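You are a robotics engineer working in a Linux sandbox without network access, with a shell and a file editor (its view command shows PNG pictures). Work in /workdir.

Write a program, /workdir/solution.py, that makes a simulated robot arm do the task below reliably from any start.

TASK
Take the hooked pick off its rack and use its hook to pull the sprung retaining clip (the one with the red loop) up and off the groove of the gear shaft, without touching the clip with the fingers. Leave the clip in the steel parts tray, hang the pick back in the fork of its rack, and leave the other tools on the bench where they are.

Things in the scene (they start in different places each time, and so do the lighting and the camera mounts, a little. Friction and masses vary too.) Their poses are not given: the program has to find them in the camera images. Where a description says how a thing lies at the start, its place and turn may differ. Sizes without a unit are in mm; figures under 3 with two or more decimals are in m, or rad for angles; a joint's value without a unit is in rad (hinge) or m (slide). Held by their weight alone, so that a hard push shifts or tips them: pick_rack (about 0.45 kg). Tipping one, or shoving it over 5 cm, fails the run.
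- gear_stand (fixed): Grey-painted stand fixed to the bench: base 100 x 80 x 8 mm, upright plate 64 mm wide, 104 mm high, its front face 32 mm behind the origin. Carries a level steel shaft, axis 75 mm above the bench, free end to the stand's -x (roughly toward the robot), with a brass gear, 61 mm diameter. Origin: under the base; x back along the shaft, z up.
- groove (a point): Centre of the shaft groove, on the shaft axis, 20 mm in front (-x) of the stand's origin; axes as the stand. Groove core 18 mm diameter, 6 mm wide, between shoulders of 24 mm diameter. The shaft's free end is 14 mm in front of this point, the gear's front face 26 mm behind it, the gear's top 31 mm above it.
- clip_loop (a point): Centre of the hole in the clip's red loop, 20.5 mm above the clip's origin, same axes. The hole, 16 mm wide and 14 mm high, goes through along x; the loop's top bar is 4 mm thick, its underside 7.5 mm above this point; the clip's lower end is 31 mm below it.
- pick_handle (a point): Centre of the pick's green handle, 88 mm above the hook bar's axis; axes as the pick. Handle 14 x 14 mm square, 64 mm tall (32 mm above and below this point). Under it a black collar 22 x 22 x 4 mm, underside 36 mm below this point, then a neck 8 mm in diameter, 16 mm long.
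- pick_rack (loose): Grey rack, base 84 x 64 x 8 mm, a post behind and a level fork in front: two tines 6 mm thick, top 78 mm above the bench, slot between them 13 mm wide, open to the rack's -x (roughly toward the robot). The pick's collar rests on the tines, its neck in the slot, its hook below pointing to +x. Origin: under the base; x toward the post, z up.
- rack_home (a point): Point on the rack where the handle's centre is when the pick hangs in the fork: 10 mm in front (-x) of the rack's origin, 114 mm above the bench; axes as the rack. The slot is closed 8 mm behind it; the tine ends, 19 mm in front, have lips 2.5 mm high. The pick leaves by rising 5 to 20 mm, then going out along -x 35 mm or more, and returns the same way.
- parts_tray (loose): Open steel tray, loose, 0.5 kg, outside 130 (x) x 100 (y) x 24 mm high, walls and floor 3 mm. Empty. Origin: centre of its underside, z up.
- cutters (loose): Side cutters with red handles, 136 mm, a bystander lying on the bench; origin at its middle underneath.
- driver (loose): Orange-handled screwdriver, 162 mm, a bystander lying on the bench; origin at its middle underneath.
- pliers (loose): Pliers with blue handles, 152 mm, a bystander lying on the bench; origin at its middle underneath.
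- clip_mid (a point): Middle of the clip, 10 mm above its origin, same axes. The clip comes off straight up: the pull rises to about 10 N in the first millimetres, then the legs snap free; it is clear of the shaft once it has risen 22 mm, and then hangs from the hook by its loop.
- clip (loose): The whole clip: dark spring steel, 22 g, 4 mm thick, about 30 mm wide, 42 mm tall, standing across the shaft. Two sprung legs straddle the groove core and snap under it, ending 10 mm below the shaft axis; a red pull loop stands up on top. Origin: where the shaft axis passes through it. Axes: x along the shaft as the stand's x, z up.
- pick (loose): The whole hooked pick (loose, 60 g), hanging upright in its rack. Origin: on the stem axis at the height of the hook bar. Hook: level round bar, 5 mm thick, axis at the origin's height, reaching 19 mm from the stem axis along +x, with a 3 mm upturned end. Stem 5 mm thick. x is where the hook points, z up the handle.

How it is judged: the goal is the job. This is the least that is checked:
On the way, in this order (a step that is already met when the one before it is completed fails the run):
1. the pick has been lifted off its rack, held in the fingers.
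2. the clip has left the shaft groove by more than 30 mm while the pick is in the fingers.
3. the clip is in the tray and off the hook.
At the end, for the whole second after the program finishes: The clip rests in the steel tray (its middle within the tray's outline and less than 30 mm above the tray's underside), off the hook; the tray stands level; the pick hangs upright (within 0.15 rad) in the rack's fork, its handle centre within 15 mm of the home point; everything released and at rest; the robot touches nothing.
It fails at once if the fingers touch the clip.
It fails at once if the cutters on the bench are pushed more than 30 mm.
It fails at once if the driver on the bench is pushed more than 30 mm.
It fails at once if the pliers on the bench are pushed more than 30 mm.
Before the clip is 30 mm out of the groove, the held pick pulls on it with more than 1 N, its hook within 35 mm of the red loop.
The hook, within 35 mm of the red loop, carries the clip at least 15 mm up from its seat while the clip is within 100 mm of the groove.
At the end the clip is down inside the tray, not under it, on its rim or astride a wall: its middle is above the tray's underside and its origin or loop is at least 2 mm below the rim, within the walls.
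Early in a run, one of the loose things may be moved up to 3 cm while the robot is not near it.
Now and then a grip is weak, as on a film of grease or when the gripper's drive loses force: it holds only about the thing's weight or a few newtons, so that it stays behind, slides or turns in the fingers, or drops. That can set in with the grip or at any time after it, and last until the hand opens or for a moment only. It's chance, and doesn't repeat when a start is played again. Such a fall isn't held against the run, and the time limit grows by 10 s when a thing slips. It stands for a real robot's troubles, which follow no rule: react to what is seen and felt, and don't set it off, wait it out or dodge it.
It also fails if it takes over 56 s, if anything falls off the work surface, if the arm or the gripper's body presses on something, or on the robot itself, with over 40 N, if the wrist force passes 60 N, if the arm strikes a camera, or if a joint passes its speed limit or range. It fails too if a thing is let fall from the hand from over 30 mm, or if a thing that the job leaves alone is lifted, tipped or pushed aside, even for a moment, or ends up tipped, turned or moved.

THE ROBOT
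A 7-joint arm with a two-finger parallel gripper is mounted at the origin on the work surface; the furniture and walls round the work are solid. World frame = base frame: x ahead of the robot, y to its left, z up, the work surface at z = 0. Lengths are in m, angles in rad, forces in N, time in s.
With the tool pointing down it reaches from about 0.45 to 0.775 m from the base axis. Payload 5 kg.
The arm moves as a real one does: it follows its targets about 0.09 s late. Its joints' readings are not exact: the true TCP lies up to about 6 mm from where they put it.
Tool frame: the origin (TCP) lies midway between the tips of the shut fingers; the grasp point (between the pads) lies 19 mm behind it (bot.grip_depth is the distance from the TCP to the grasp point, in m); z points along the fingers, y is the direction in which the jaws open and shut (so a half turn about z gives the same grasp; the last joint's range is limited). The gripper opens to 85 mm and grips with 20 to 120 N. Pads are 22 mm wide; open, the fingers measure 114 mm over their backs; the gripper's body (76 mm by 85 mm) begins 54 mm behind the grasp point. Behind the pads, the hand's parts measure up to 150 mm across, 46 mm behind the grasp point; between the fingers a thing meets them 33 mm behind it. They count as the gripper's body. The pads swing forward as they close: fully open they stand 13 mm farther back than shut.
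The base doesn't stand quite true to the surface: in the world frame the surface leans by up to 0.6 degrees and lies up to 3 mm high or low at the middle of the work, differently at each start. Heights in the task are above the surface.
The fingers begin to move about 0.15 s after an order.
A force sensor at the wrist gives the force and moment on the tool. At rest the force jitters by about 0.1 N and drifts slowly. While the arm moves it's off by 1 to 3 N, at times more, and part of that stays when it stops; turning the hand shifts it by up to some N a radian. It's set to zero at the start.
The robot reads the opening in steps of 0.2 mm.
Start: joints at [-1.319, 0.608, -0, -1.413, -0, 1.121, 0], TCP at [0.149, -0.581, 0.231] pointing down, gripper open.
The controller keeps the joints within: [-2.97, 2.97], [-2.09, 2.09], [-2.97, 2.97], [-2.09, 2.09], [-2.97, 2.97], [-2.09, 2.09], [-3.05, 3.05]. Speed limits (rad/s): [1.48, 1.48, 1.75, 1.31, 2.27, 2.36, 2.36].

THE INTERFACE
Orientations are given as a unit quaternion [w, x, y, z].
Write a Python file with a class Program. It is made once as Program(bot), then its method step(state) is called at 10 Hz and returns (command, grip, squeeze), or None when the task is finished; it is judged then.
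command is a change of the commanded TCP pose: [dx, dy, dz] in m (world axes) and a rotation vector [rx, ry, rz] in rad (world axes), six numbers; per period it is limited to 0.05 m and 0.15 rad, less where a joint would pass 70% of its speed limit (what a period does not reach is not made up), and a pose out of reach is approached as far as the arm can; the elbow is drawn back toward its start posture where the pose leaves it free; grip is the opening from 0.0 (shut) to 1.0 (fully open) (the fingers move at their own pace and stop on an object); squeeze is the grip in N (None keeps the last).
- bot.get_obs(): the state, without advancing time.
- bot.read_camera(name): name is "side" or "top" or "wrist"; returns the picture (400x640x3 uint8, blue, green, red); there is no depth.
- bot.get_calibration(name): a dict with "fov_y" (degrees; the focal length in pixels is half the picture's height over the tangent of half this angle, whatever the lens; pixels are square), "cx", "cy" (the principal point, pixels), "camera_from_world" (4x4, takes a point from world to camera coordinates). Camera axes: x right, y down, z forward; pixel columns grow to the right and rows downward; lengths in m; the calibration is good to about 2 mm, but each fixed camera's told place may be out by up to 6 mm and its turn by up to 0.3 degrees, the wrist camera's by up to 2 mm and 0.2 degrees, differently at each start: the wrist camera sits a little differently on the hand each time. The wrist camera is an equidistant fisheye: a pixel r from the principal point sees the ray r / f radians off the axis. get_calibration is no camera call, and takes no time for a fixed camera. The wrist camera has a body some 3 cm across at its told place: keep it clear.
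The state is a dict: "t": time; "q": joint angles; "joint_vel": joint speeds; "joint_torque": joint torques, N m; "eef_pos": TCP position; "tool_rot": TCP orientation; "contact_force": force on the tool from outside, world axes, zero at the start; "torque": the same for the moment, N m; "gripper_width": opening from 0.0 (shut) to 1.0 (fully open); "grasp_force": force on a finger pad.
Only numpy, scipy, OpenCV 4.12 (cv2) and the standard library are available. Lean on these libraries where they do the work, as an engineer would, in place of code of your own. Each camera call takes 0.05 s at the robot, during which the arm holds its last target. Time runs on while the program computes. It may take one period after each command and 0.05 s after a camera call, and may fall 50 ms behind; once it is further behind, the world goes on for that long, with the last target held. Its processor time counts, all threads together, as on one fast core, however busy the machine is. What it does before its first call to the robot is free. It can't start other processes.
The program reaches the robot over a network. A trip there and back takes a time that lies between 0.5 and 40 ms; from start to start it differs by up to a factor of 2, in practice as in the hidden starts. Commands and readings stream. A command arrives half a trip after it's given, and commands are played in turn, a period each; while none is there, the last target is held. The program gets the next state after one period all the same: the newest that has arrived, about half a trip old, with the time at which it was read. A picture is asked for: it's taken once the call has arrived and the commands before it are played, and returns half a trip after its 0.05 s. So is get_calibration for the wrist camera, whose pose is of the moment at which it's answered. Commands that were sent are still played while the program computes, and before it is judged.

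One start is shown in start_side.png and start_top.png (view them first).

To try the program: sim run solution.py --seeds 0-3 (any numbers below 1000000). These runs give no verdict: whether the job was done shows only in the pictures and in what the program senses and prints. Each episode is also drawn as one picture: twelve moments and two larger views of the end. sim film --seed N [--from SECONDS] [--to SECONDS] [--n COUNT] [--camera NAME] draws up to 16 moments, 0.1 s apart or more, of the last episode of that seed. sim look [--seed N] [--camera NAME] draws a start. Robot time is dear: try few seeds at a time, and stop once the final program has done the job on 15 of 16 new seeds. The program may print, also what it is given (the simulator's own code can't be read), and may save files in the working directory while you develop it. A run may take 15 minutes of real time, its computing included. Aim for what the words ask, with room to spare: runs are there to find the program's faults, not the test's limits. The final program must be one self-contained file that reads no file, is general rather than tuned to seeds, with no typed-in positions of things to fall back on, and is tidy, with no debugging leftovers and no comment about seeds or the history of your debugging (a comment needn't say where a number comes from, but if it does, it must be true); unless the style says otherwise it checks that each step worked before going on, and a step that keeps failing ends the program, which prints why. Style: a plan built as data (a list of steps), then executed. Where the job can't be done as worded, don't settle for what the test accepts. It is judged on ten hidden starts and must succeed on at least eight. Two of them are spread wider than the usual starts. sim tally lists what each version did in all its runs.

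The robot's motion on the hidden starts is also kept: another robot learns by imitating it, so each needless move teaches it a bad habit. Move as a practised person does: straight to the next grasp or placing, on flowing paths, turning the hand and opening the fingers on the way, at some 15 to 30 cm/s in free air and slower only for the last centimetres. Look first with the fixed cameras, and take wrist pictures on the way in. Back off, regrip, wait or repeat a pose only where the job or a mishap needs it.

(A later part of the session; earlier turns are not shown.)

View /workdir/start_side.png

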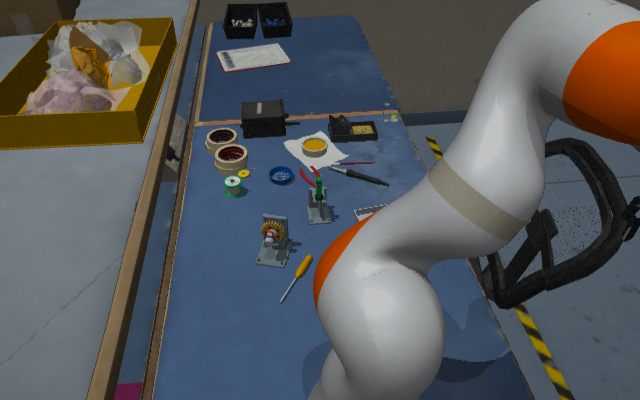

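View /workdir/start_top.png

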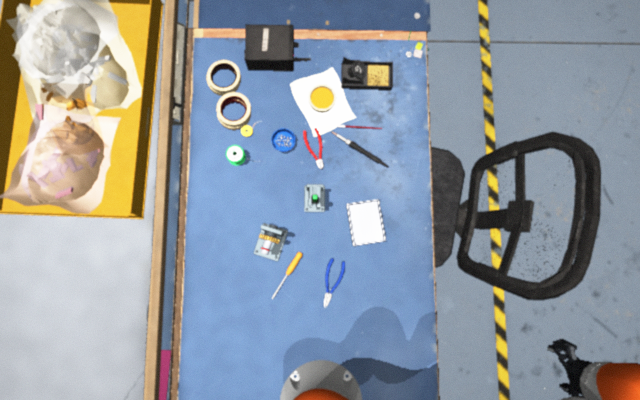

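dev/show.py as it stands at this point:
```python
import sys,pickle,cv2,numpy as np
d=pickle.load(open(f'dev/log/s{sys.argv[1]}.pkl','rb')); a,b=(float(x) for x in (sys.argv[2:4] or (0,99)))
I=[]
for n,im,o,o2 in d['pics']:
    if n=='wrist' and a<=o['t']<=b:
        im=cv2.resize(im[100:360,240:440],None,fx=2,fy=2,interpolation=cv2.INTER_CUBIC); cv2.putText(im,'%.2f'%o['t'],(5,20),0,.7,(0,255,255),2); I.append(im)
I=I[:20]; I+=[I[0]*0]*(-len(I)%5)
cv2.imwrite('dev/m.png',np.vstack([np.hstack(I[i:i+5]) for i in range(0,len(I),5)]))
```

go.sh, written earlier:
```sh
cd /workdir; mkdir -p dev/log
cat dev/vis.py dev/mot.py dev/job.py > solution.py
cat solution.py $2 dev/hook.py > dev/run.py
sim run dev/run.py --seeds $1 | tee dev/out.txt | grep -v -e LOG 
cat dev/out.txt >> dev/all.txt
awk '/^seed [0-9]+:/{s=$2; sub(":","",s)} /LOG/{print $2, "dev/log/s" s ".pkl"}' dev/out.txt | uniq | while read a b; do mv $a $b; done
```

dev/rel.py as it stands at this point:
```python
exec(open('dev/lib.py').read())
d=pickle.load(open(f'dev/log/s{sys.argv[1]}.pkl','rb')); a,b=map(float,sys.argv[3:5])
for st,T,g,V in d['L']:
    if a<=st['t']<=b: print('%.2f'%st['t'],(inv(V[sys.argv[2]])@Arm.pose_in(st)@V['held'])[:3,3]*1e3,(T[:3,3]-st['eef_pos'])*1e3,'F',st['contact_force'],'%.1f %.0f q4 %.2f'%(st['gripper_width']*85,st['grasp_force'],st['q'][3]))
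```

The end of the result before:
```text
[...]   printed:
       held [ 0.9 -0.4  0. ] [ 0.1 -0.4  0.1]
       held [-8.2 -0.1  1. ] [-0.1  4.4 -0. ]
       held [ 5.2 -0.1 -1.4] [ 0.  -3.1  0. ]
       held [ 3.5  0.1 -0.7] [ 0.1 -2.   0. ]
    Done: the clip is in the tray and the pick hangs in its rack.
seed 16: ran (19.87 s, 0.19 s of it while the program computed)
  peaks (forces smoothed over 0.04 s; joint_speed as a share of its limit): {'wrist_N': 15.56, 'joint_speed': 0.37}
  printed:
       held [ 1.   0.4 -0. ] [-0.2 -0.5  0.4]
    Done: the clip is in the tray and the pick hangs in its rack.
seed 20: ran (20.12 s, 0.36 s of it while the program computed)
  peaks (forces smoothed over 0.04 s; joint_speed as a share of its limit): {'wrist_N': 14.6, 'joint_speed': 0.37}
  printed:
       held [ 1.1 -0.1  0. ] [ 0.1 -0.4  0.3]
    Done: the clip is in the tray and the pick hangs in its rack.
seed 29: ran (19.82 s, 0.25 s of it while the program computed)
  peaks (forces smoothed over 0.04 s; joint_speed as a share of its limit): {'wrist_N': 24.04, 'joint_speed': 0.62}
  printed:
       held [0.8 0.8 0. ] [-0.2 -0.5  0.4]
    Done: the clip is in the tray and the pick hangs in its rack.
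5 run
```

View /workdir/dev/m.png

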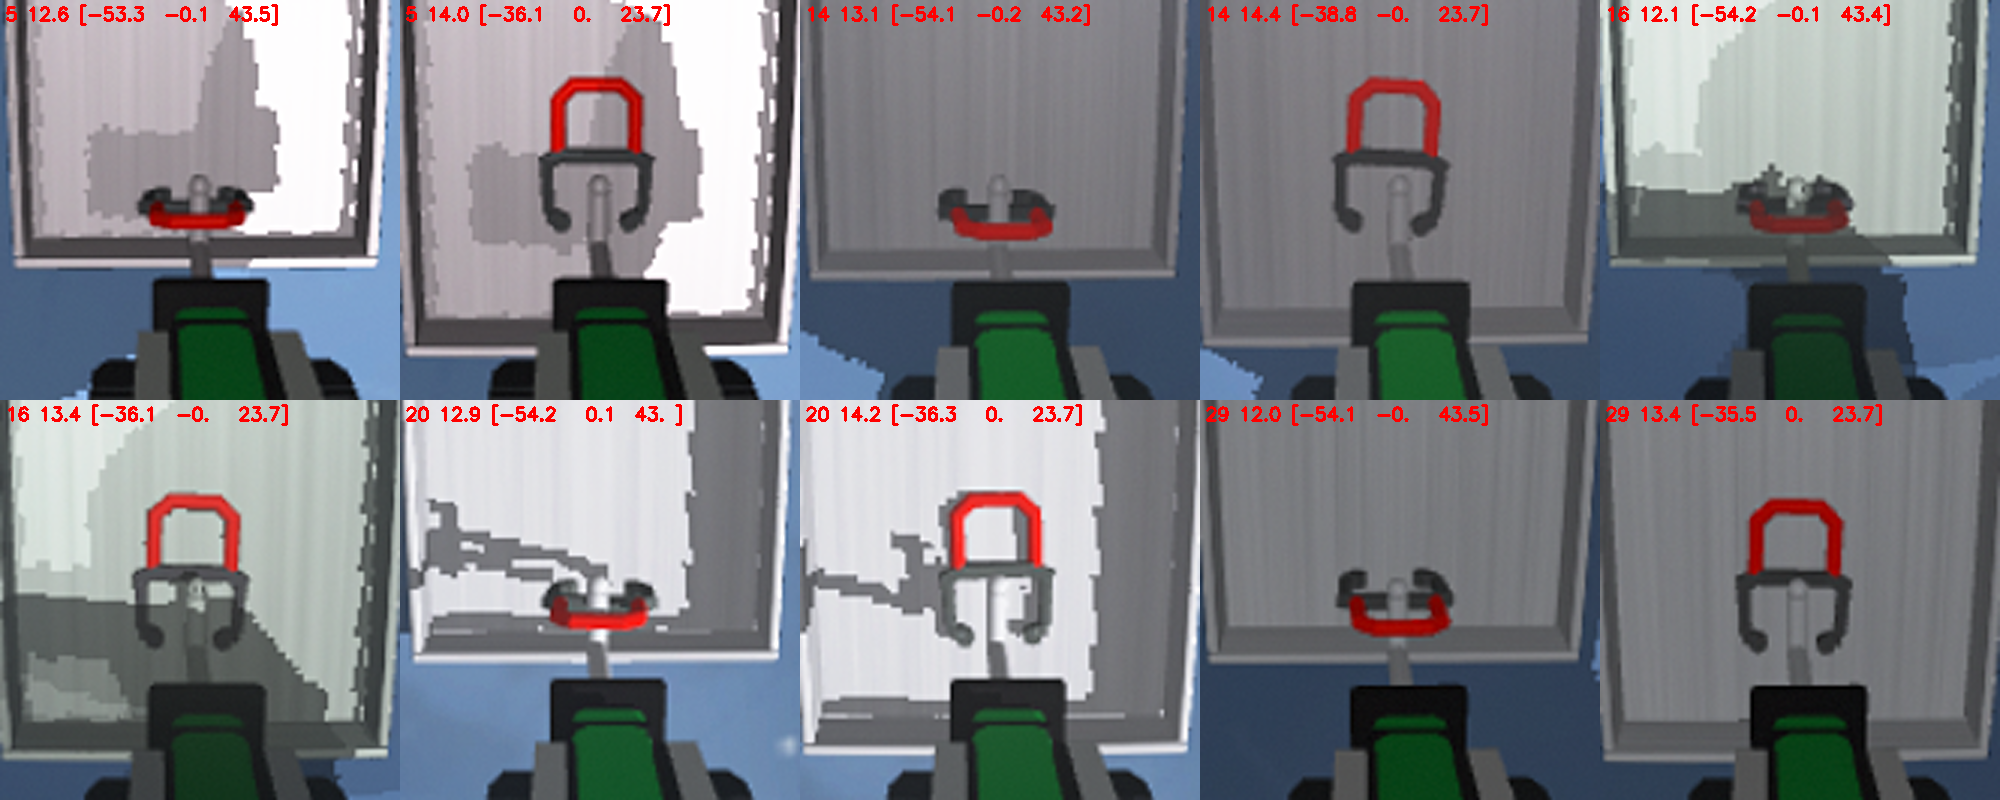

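```bash
cd /workdir; cat > dev/ev.py <<'E'
exec(open('dev/lib.py').read())
for s in sys.argv[1:]:
    d=pickle.load(open(f'dev/log/s{s}.pkl','rb')); print('seed',s,'q4min',min(l[0]['q'][3] for l in d['L']).round(2)); h=None;gf=0
    for st,T,g,V in d['L']:
        ch=h is not None and distance(h,V['held'])>1e-3; h=V['held']
        if norm(st['contact_force'])>4 or ch or abs(st['grasp_force']-gf)>8:
            P=Arm.pose_in(st)@h; k=min(('rack','stand','tray'),key=lambda k:norm((P-V[k])[:2,3]))
            print('  %.2f'%st['t'],k,(inv(V[k])@P)[:3,3]*1e3,'F',st['contact_force'],'%.1f %.1f'%(st['gripper_width']*85,st['grasp_force']),h[:3,3]*1e3 if ch else '')
        gf=st['grasp_force']
E
python3 dev/ev.py 5 14 29 16 20; python3 dev/rel.py 14 stand 7.8 10.6; python3 dev/rel.py 29 rack 3 4.4; grep -A16 'seed 29:' dev/out.txt; python3 dev/show.py 14 4 16
```

View /workdir/dev/m.png

```text
seed 5 q4min -2.05
  3.82 rack [ 20.  -27.9  98.2] F [ 0.8 -4.9 -0.9] 45.1 0.0 
  5.23 rack [-8.9 -1.1 26. ] F [-0.3 -0.5  3.3] 12.9 77.8 [ 1.1  0.7 74.7]
  6.45 rack [-59.6   0.2  74.8] F [ 0.2 -0.8 -2.2] 13.1 58.5 
  6.55 rack [-59.8   0.6  97. ] F [-0.1 -0.7 -0.3] 13.7 26.7 
  9.67 stand [-29.2   0.  102.2] F [  0.3  -0.6 -10.9] 12.9 78.0 
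  9.77 stand [-29.5   0.  104.4] F [  0.4  -0.9 -15.3] 12.9 77.9 
  9.87 stand [-29.5   0.  106.9] F [  0.   -0.3 -13. ] 12.9 78.0 
  9.97 stand [-29.8   0.1 106.9] F [-0.1 -0.4 -5.5] 12.9 78.8 [ 0.7  0.7 77.3]
  18.48 rack [-10.   -0.   26.5] F [ 0.1 -0.4  0.4] 17.5 0.0 
  18.57 rack [-10.6   0.7  28.8] F [-0.1 -0.3  0.6] 32.2 0.0 [ 0. -0. 75.]
seed 14 q4min -2.04
  4.61 rack [-9.1 -0.4 26. ] F [-0.9 -0.1  5.6] 12.9 77.7 [ 1.   0.4 74.9]
  8.96 stand [-29.1   0.   99.8] F [  0.2   0.1 -11. ] 12.9 77.9 
  9.06 stand [-29.5   0.1 101.9] F [ -0.    0.3 -16. ] 12.9 77.9 
  9.16 stand [-29.5   0.1 104.4] F [  0.5  -0.3 -14.9] 12.9 78.0 
  9.26 stand [-29.3   0.1 107. ] F [-0.2  0.4 -6.9] 12.9 78.7 
  9.36 stand [-37.3  -0.1 110.8] F [-0.1 -0.1 -1. ] 12.9 79.4 [-7.2  0.5 74. ]
  12.42 tray [-43.2   5.  146.5] F [-0.1  0.5  0.2] 12.9 79.7 [-2.1  0.6 75.7]
  13.08 tray [-50.8  -0.4  42.6] F [-0.2  0.4 -2.9] 12.9 79.7 [ 1.3  0.5 76.4]
  18.53 rack [-10.    0.   26.5] F [ 0.2  0.1 -0.2] 17.5 0.0 
  18.63 rack [-11.3   0.5  28. ] F [ 0.3  0.2 -0. ] 32.2 0.0 [ 0. -0. 75.]
seed 29 q4min -2.06
  2.02 rack [-34.6 -54.3  98.7] F [-2.4 -4.2 -0.8] 45.1 0.0 
  3.44 rack [-9.2  0.8 26. ] F [-1.1  1.1  4.2] 12.9 77.8 
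  8.88 stand [-29.   -0.   99.8] F [-0.1 -0.2 -7.1] 12.9 77.8 
  8.98 stand [-29.3  -0.3 101.9] F [ -0.2  -0.5 -15.7] 12.9 77.9 
  9.08 stand [-29.4  -0.4 104.2] F [ -0.6  -0.  -15.7] 12.9 78.0 
  9.18 stand [-29.3  -0.3 106.9] F [-0.2  0.5 -8.4] 12.9 78.4 
  17.47 rack [-10.   -0.   27.1] F [-5.8  3.2 22.5] 12.9 83.6 
  17.57 rack [-9.9 -0.  27.1] F [-6.6  3.4 23.3] 12.9 83.8 
  17.67 rack [-9.9 -0.1 26.8] F [-0.8 -0.2  0. ] 17.5 0.0 
seed 16 q4min -1.76
  2.91 rack [-59.1 -33.   94.7] F [ 0.6 -4.8  0.2] 45.1 0.0 
  4.34 rack [-9.   0.4 26. ] F [-0.2  1.2  3.7] 12.9 77.8 
  9.18 stand [-29.   -0.   99.8] F [-0.   0.1 -7.7] 12.9 77.8 
  9.28 stand [-29.4  -0.2 101.9] F [  0.7  -0.4 -15.6] 12.9 77.9 
  9.38 stand [-29.4  -0.3 104.4] F [  0.1   0.3 -15.2] 12.9 78.0 
  9.48 stand [-29.3  -0.2 107. ] F [-0.2 -0.3 -7.6] 12.9 78.5 
  17.71 rack [-10.    0.   26.5] F [0.4 0.4 0.4] 17.5 0.0 
seed 20 q4min -1.86
  2.92 rack [-37.  -48.4  95.9] F [-0.3 -4.3  0.3] 45.1 0.0 
  4.35 rack [-8.9 -0.1 26. ] F [-0.9 -0.2  3.5] 12.9 77.8 [ 1.4  0.1 76.3]
  8.89 stand [-29.1  -0.1  99.8] F [ -0.6  -0.7 -10.6] 12.9 77.9 
  8.99 stand [-29.4  -0.3 102. ] F [ -0.5  -0.6 -14.5] 12.9 77.9 
  9.09 stand [-29.4  -0.3 104.4] F [ -0.3  -0.3 -12.7] 12.9 78.0 
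  9.19 stand [-29.2  -0.2 107.1] F [-0.8  0.2 -4.3] 12.9 78.9 
  17.96 rack [-10.    0.   26.5] F [-0.4 -0.7  0.5] 17.5 0.0 
  18.06 rack [-11.3   0.1  27.8] F [-0.5 -0.8  0.5] 32.2 0.0 [ 0. -0. 75.]
7.86 [-56.3  -0.9  94.4] [ 3.8 -0.8  0. ] F [-0.3  0.  -0.9] 12.9 78 q4 -1.84
7.96 [-54.9  -0.9  94.4] [ 6.4 -1.3 -0. ] F [ 0.1  0.5 -0.8] 12.9 78 q4 -1.84
8.06 [-51.7  -0.8  94.4] [ 7.2 -1.5 -0. ] F [-0.1  0.2 -0.6] 12.9 78 q4 -1.83
8.16 [-47.8  -0.7  94.5] [ 7.3 -1.5 -0. ] F [ 0.4  0.7 -0.5] 12.9 78 q4 -1.82
8.26 [-43.8  -0.6  94.5] [ 7.3 -1.4 -0. ] F [-0.3  0.3 -0.9] 12.9 78 q4 -1.81
8.36 [-39.8  -0.4  94.5] [ 7.3 -1.4 -0. ] F [ 0.   0.4 -0.4] 12.9 78 q4 -1.79
8.46 [-35.8  -0.3  94.5] [ 6.3 -1.2 -0. ] F [-0.5  0.3 -0.6] 12.9 78 q4 -1.78
8.56 [-32.1  -0.1  94.5] [ 3.1 -0.6  0.5] F [ 0.5 -0.  -1. ] 12.9 78 q4 -1.77
8.66 [-29.7  -0.1  94.6] [ 0.7 -0.1  2.4] F [ 0.3 -0.1 -0.6] 12.9 78 q4 -1.76
8.76 [-29.1   0.   95.4] [ 0.1 -0.   4.1] F [-0.   0.1 -0.3] 12.9 78 q4 -1.76
8.86 [-29.1   0.   97.4] [ 0.1 -0.   4.6] F [-0.2  0.1 -0.7] 12.9 78 q4 -1.76
8.96 [-29.1   0.   99.8] [ 0.1 -0.   4.7] F [  0.2   0.1 -11. ] 12.9 78 q4 -1.76
9.06 [-29.5   0.1 101.9] [ 0.4 -0.2  5.1] F [ -0.    0.3 -16. ] 12.9 78 q4 -1.76
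9.16 [-29.5   0.1 104.4] [ 0.4 -0.2  5.1] F [  0.5  -0.3 -14.9] 12.9 78 q4 -1.76
9.26 [-29.3   0.1 107. ] [ 0.3 -0.1  4.7] F [-0.2  0.4 -6.9] 12.9 79 q4 -1.75
9.36 [-37.3  -0.1 110.8] [ 1.3 -0.3  5. ] F [-0.1 -0.1 -1. ] 12.9 79 q4 -1.75
9.57 [-36.   -0.  113.3] [ 1.5 -0.4 13.6] F [ 0.5  0.2 -1.1] 12.9 80 q4 -1.76
9.67 [-33.3   0.  117.9] [ 1.4 -0.4 23.7] F [ 0.3  0.6 -2.5] 12.9 80 q4 -1.78
9.77 [-31.1  -0.  129.2] [ 0.8 -0.2 26.7] F [-0.8  0.1 -2.3] 12.9 80 q4 -1.78
9.87 [-29.6  -0.  143.6] [ 0.3 -0.1 19.9] F [-0.5  0.4 -1.7] 12.9 80 q4 -1.78
9.97 [-29.   -0.1 156.3] [0.7 1.3 7.7] F [-0.2  0.1 -0.2] 12.9 80 q4 -1.77
10.22 [-28.9   0.4 163.6] [4.5 8.  0.4] F [ 0.1 -0.2 -1. ] 12.9 80 q4 -1.76
10.32 [-28.1   3.1 163.9] [11.4 21.4 -0. ] F [-0.3 -0.4 -1.4] 12.9 80 q4 -1.76
10.42 [-25.4  12.6 163.9] [17.7 36.3 -0.2] F [-0.6 -2.3 -1. ] 12.9 80 q4 -1.76
10.52 [-20.7  31.  163.9] [20.  46.3 -0.2] F [-0.  -1.9 -0.4] 12.9 80 q4 -1.75
3.08 [-10.1   0.1  26.2] [ 0.1 -0.1 -0.2] F [-1.3  0.5 -0.3] 45.1 0 q4 -1.61
3.17 [-10.   0.  26.] [ 0. -0.  0.] F [-0.6  0.6 -0.3] 40.4 0 q4 -1.61
3.27 [-9.7  1.3 25.6] [ 0. -0.  0.] F [-0.9  0.6 -0.3] 25.5 0 q4 -1.61
3.44 [-9.2  0.8 26. ] [-0.1 -0.3  3.2] F [-1.1  1.1  4.2] 12.9 78 q4 -1.61
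3.60 [-9.4  0.8 26.7] [ 0.  -0.9 10.2] F [-1.   0.7 -0.9] 12.9 78 q4 -1.61
3.70 [-9.8  0.5 30.8] [ 0.1 -0.7  7.3] F [-1.5  0.6 -1. ] 12.9 78 q4 -1.60
3.80 [-9.8  0.  36.4] [-2.6 -0.1  1.7] F [-0.6  0.8  0.9] 12.9 78 q4 -1.59
3.96 [-10.6  -0.   38. ] [-13.4   0.1   0.7] F [-0.1  0.3 -0.7] 12.9 78 q4 -1.59
4.06 [-15.2  -0.1  38.2] [-23.8   0.4   1.2] F [ 1.5  0.8 -1.2] 12.9 78 q4 -1.61
4.16 [-26.6  -0.3  38.6] [-26.2   1.    1.3] F [ 0.3  0.2 -0.3] 12.9 78 q4 -1.64
4.26 [-41.   -0.4  39.2] [-17.8   1.    2.7] F [-1.2  0.2  0.7] 12.9 78 q4 -1.68
4.36 [-53.   -0.2  40.2] [-6.   0.4 11.5] F [-2.2  0.5 -0.8] 12.9 78 q4 -1.72
seed 29: ran (19.82 s, 0.25 s of it while the program computed)
  peaks (forces smoothed over 0.04 s; joint_speed as a share of its limit): {'wrist_N': 24.04, 'joint_speed': 0.62}
  printed:
       see 8 [ 491.5 -268.8  105.9] [-0.9  0.8 -1.8] 0.68
       see 8 [ 490.6 -272.4  107.2] [-0.6  0.8 -1.6] 0.82
       see 8 [ 489.9 -273.8  107.6] [-0.5  0.5 -1.8] 0.84
       held [0.8 0.8 0. ] [-0.2 -0.5  0.4]
       see 11 [540.  282.9 101.4] [  0.    0.4 -17.3] 0.93
       see 11 [542.  280.  103.3] [ -0.3   0.6 -17.2] 0.89
       see 1 [412.7  78.6   4.7] [-0.1  0.1  3.6] 1.0
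       see 1 [412.5  78.3   0.8] [-0.1  0.1  3.7] 0.94
       see 1 [413.6  78.3   3.6] [-0.3 -0.1  3.7] 0.99
       see 6 [ 490.  -273.1  106.3] [-0.5  0.1 -1.9] 0.98
       see 8 [ 489.9 -272.7  107.4] [-0.7  0.5 -2. ] 0.94
    Done: the clip is in the tray and the pick hangs in its rack.
    LOG dev/log/728017.pkl
seed 5 drawn, picture: /workdir/pics/film_14_5.png
```

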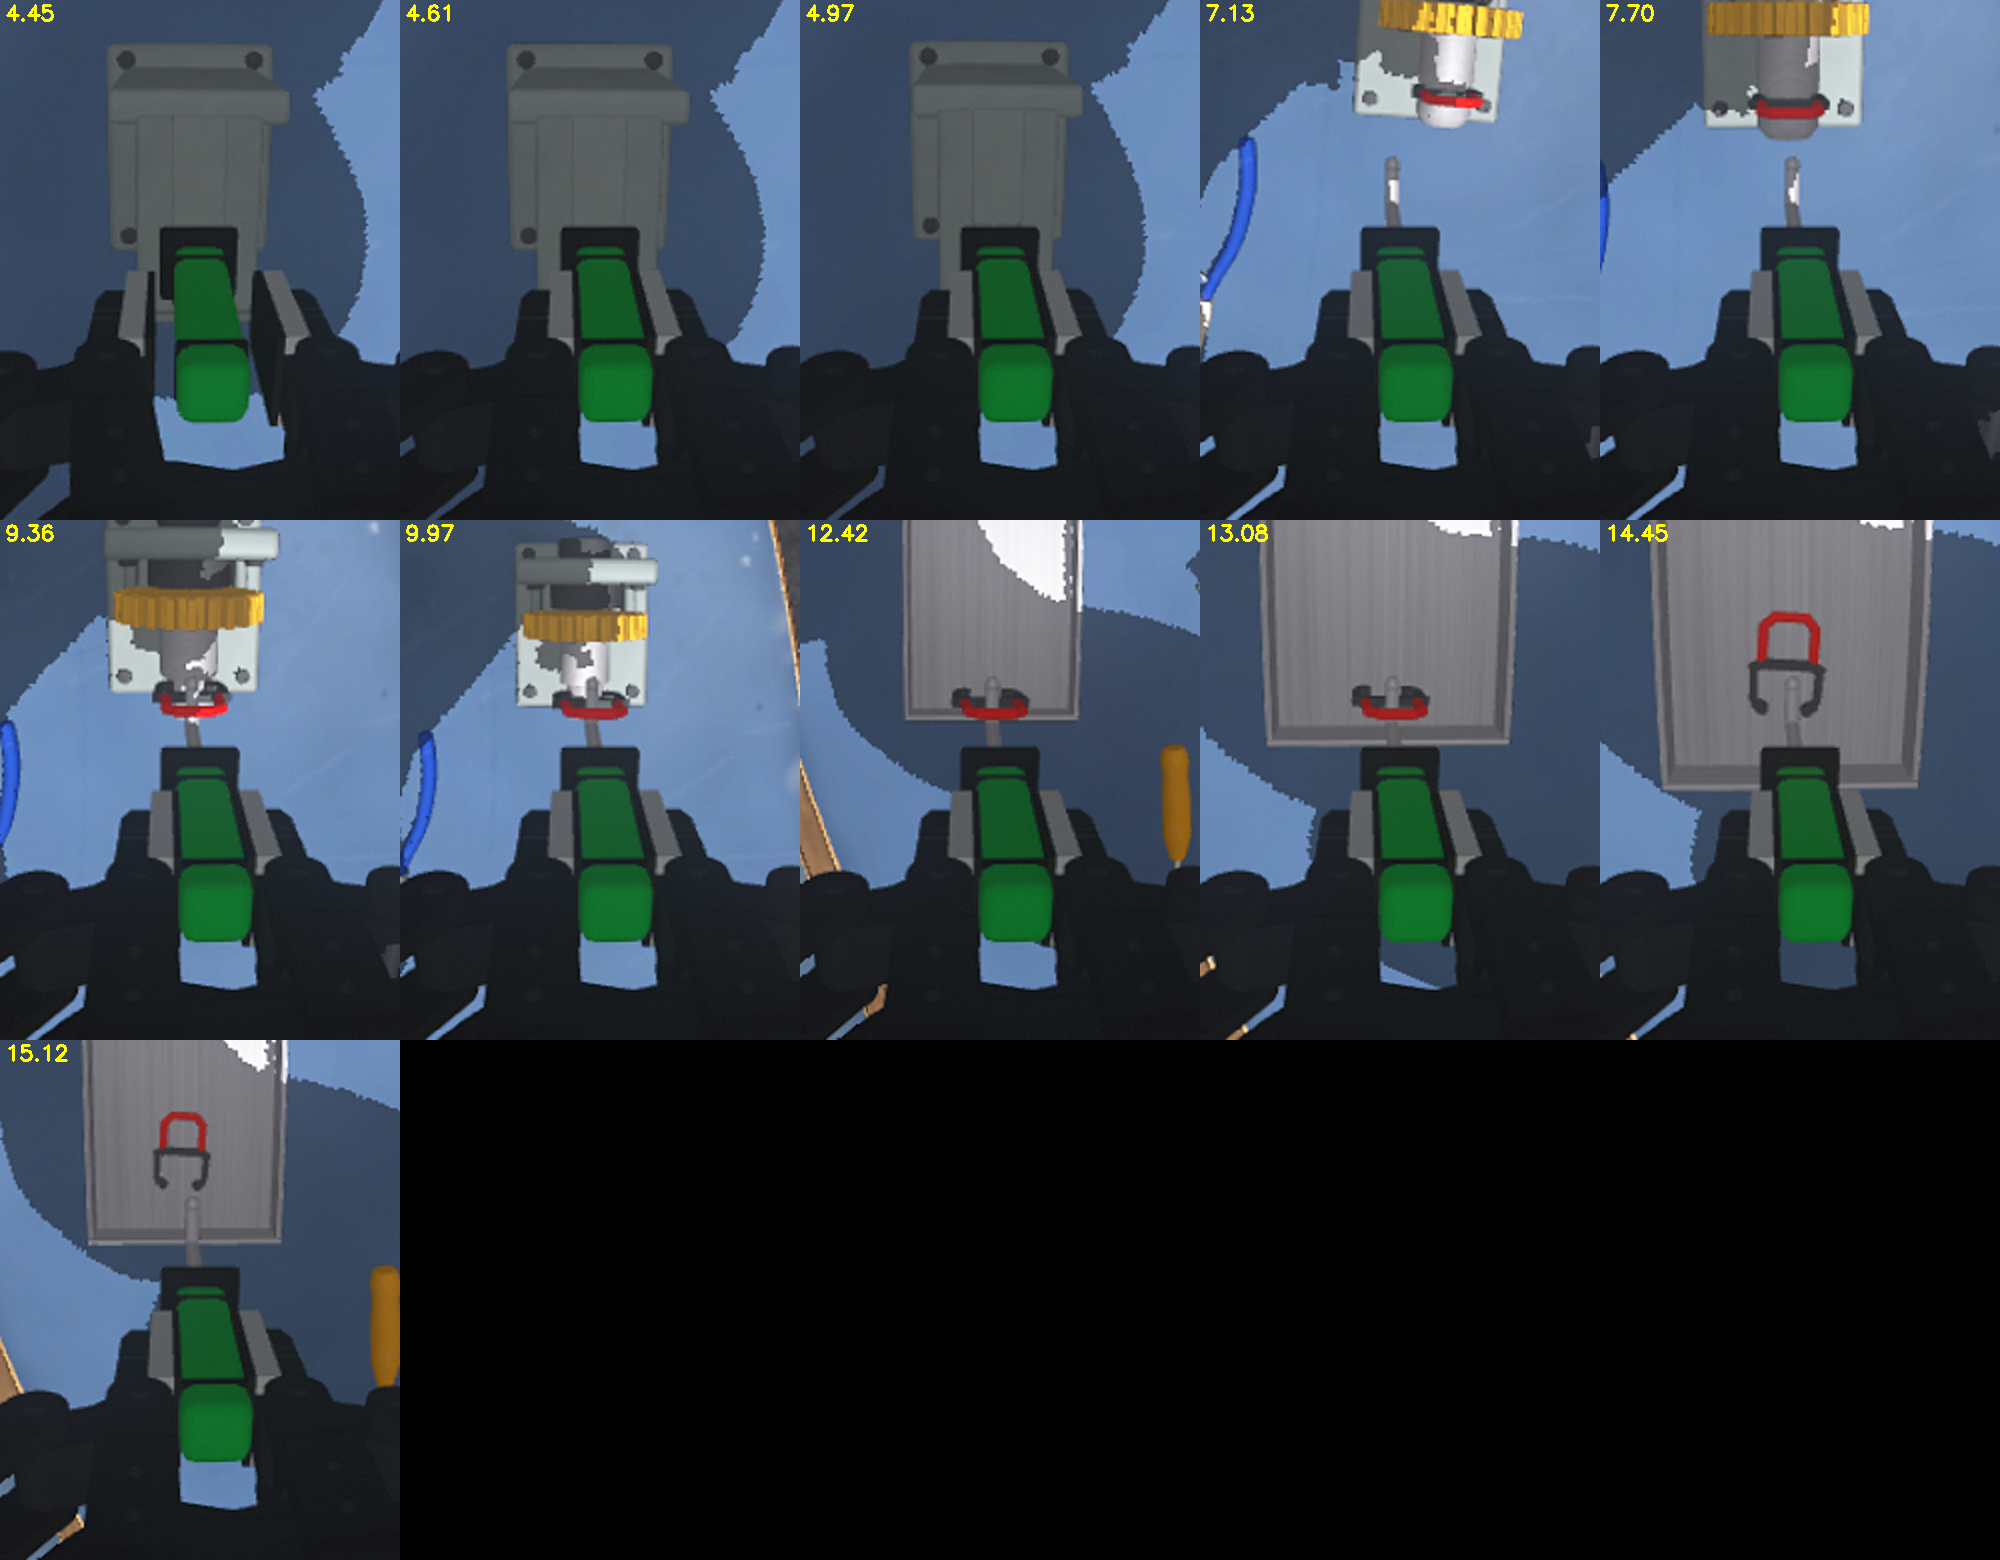

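```bash
cd /workdir; python3 dev/rel.py 5 stand 6.2 10.2 | cut -c1-120
cat > dev/gt.py <<'E'

class Program(Program):
    def plan(self):
        def poses():
            arm=self.arm
            yield from arm.move(self.pick_at("rack", HOME), MEDIUM); arm.set_opening(19); yield from arm.settle()
            for _ in range(3): yield np.zeros(6)
            self.sight("rack",FULL_RACK,arm.look())
            for s,t in ((0,0),(3,0),(0,.1),(6,.1),(8,0),(8,-.15),(12,.3),(16,0),(22,.15),(30,0),(38,-.1)):
                P=shift(z=94+s)
                yield from arm.move(self.pick_at("rack",HOME@P@pose(rotvec=(0,-t,0))@shift(z=-94)),.1); yield from arm.settle(); arm.look()
        return [Step('f',self.find_things),Step('r',self.reach_pick),Step('p',poses)],{}
E
cp dev/log/s14.pkl dev/log/s14a.pkl; bash dev/go.sh 14 dev/gt.py; mv dev/log/s14.pkl dev/log/sgt.pkl; mv dev/log/s14a.pkl dev/log/s14.pkl
cat > dev/t3.py <<'E'
exec(open('dev/lib.py').read())
V=views('gt')[3:]; I=[]
H0=inv(V[0].tool)@V[0].vars['rack']@HOME; H0=find_held(V[0],H0,GRIPPED); P=V[0].tool@H0
for v in V:
    G=inv(v.tool)@P; t=time.time(); H=find_held(v,H0,SLIDING); t=time.time()-t
    if H is None: print('none'); continue
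    E=inv(G)@H; print((inv(H0)@G)[:3,3]*1e3,'err',E[:3,3]*1e3,np.degrees(rotvec_of(E)),round(t,3)); I.append(overlay(PICK,v.tool@H,v,at=(0,0,.07)))
sheet(I)
if len(sys.argv)>1:
  for v in (V[0],V[5],V[10]):
    z=np.arange(50,122,.5); px=v.project(apply(v.T@P,np.c_[z*0+7,z*0,z]*MM)); g=sample(v.channel[GREEN],px[None],cv2.INTER_LINEAR)[0]; print(z[g<np.median(g)/2])
E
python3 dev/t3.py r
```

View /workdir/dev/m.png

```text
6.25 [ 48.7 164.4  47.8] [-0.5  0.4 27. ] F [-0.8  0.4 -2.3] 12.9 78 q4 -1.34
6.35 [ 48.  164.8  59.1] [ 0.2  0.  39.4] F [ 0.3 -0.9 -3. ] 12.9 78 q4 -1.34
6.45 [ 48.2 164.8  78.7] [ 0.1  0.  38.8] F [ 0.2 -0.8 -2.2] 13.1 58 q4 -1.33
6.55 [ 48.4 164.8 100.8] [-0.9 -2.3 25.7] F [-0.1 -0.7 -0.3] 13.7 27 q4 -1.32
6.65 [ 48.3 164.3 117.8] [ -4.7 -12.9  10.2] F [1.2 0.3 1.7] 13.7 26 q4 -1.31
6.75 [ 46.4 160.2 126. ] [ -9.5 -25.8   2. ] F [0.9 0.3 1. ] 13.7 26 q4 -1.31
6.85 [ 41.2 148.7 127.8] [-12.2 -30.8   0.2] F [ 1.3  1.4 -1.3] 13.7 26 q4 -1.34
6.95 [ 33.6 132.6 128. ] [-13.4 -30.8   0. ] F [ 0.8  0.5 -1.6] 13.7 26 q4 -1.37
7.05 [ 25.3 116.3 128. ] [-14.3 -30.    0. ] F [ 0.3 -0.3 -0.5] 13.7 26 q4 -1.41
7.15 [ 16.6 100.4 128. ] [-15.1 -29.2   0. ] F [-1.1 -0.3 -0.3] 13.7 26 q4 -1.45
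7.25 [  7.4  85.  128. ] [-15.9 -28.3  -0. ] F [ 0.3 -1.2  0.5] 13.7 26 q4 -1.49
7.35 [ -2.1  70.1 128. ] [-16.6 -27.5  -0. ] F [ 0.2 -0.2 -0.4] 13.7 26 q4 -1.53
7.45 [-12.   55.7 128. ] [-17.4 -26.6  -0. ] F [-0.1 -1.4 -0.6] 13.7 26 q4 -1.57
7.55 [-22.2  41.8 128. ] [-18.  -25.7  -0. ] F [-0.8 -0.8 -0.3] 13.7 26 q4 -1.61
7.65 [-32.8  28.4 128. ] [-17.9 -23.8  -0. ] F [ 0.3 -0.7 -0.6] 13.7 26 q4 -1.64
7.75 [-45.2  19.  125.9] [-11.4 -18.1  -1.4] F [ 0.  -0.3 -1. ] 13.7 26 q4 -1.68
7.91 [-54.8   7.5 125.6] [ -1.8  -7.3 -12. ] F [ 0.6 -0.1 -0.2] 13.7 26 q4 -1.71
8.01 [-57.2   2.3 121.9] [  1.3  -2.3 -21.6] F [-0.  -1.   1.1] 13.7 26 q4 -1.71
8.11 [-57.1   0.6 111.4] [  1.1  -0.5 -16.7] F [ 0.6 -0.9 -0.1] 13.7 26 q4 -1.72
8.21 [-56.5   0.  100.3] [ 0.4  0.  -5.8] F [ 0.  -0.8 -1.5] 13.7 26 q4 -1.72
8.31 [-56.7  -0.1  94.5] [ 1.   0.1 -0.7] F [ 0.1 -0.5 -1.6] 13.7 26 q4 -1.72
8.47 [-56.3  -0.1  93.8] [3.9 0.3 0.1] F [ 0.1 -0.3 -0.5] 13.7 26 q4 -1.72
8.57 [-55.   -0.1  93.9] [6.5 0.5 0.1] F [ 0.1 -0.5 -0.7] 13.7 26 q4 -1.72
8.67 [-51.8  -0.1  94. ] [7.3 0.6 0.1] F [ 0.3 -0.4 -0.6] 13.7 26 q4 -1.71
8.77 [-47.8  -0.1  94. ] [7.4 0.6 0.1] F [ 0.3 -0.3 -0.7] 13.7 26 q4 -1.70
8.87 [-43.8  -0.1  94.1] [7.4 0.6 0.1] F [ 0.2 -0.8 -0.5] 13.7 26 q4 -1.68
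8.97 [-39.8  -0.1  94.2] [7.4 0.6 0.1] F [-0.2 -0.6 -0.4] 13.7 26 q4 -1.67
9.07 [-35.8  -0.   94.3] [6.3 0.5 0.1] F [-0.1 -0.5 -0.5] 13.7 26 q4 -1.66
9.17 [-32.1  -0.   94.4] [3.1 0.2 0.5] F [-0.  -0.2  0.3] 13.7 26 q4 -1.65
9.27 [-29.7   0.   94.6] [0.7 0.  2.4] F [ 0.5 -0.3 -0.1] 13.7 26 q4 -1.64
9.37 [-29.1   0.   95.4] [ 0.2 -0.   4.1] F [ 0.  -0.5 -0.4] 13.7 26 q4 -1.64
9.47 [-29.1   0.   97.4] [ 0.1 -0.   4.6] F [-0.1 -0.2 -1. ] 13.7 26 q4 -1.64
9.57 [-29.1  -0.   99.8] [ 0.1 -0.   4.7] F [ 0.  -0.5 -2.4] 13.7 26 q4 -1.63
9.67 [-29.2   0.  102.2] [ 0.2 -0.   4.8] F [  0.3  -0.6 -10.9] 12.9 78 q4 -1.63
9.77 [-29.5   0.  104.4] [ 0.4 -0.   5.1] F [  0.4  -0.9 -15.3] 12.9 78 q4 -1.63
9.87 [-29.5   0.  106.9] [ 0.5 -0.   4.9] F [  0.   -0.3 -13. ] 12.9 78 q4 -1.63
9.97 [-29.8   0.1 106.9] [ 0.4 -0.   7. ] F [-0.1 -0.4 -5.5] 12.9 79 q4 -1.63
10.12 [-29.5   0.  110.2] [ 0.4 -0.1 16.2] F [ 0.2 -0.5 -1.5] 12.9 79 q4 -1.62
seed 14: ran (10.79 s, 0.17 s of it while the program computed)
  peaks (forces smoothed over 0.04 s; joint_speed as a share of its limit): {'wrist_N': 4.82, 'joint_speed': 0.48}
  printed:
       see 8 [451.7  94.5 101.2] [-0.5  0.5 27.4] 0.94
       see 8 [451.7  93.6 101.4] [-0.5  0.5 27.3] 0.94
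       see 8 [451.8  93.6 101.7] [-0.4  0.4 27.3] 0.87
    Done: the clip is in the tray and the pick hangs in its rack.
seed 14 drawn, picture: /workdir/pics/film_15_14.png
1 run
[-0. -0.  0.] err [ 0.  0. -0.] [ 0. -0.  0.] 0.007
[-0.1 -0.  -3. ] err [0.2 0.1 0. ] [ 0.  -0.1 -0. ] 0.008
[-8.6  0.   0.2] err [ 0.4  0.1 -0.9] [ 0.1 -0.4 -0. ] 0.008
[-10.2   0.   -5.4] err [-1.2  0.2 -1. ] [ 0.   1.2 -0. ] 0.007
[-1.3 -0.  -8. ] err [-1.5  0.1 -1.1] [0.  1.2 0. ] 0.008
[14.1 -0.1 -7.1] err [0.2 0.1 0.1] [ 0.  -0.3  0. ] 0.048
[-30.2  -0.3 -10.2] err [-0.3 -0.  22. ] [ 1.4  5.2 -0. ] 0.045
[ -1.3  -0.2 -16.1] err [-0.4  0.3  0.9] [0.1 0.6 0. ] 0.008
[-16.7  -0.  -20.7] err [ 0.2  0.5 -1.1] [ 0.1 -0.2 -0. ] 0.048
[ -1.6  -0.1 -29.8] err [ 0.2  0.4 -0.3] [ 0.1 -0.1  0. ] 0.047
[ 12.5  -0.1 -37.4] err [-0.2  0.5 -0.3] [0.1 0.  0. ] 0.047
[ 50.   50.5  51.   51.5  52.   52.5  53.   53.5  54.   54.5  55.   55.5  56.   56.5  57.   57.5  58.   64.   64.5  65.   65.5  66.  109.  109.5 110.  110.5 111. ]
[ 50.   50.5  51.   51.5  52.   52.5  53.   53.5  54.   54.5  55.   55.5  56.   56.5  57.   57.5  58.   64.5  65.   65.5  66.   66.5 109.5 110.  110.5 111.  111.5]
[ 50.   50.5  51.   51.5  52.   52.5  53.   53.5  54.   54.5  55.   55.5  56.   56.5  57.   57.5  58.   64.   64.5  65.   65.5  66.   66.5 109.  109.5 110.  110.5 111. ]
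```

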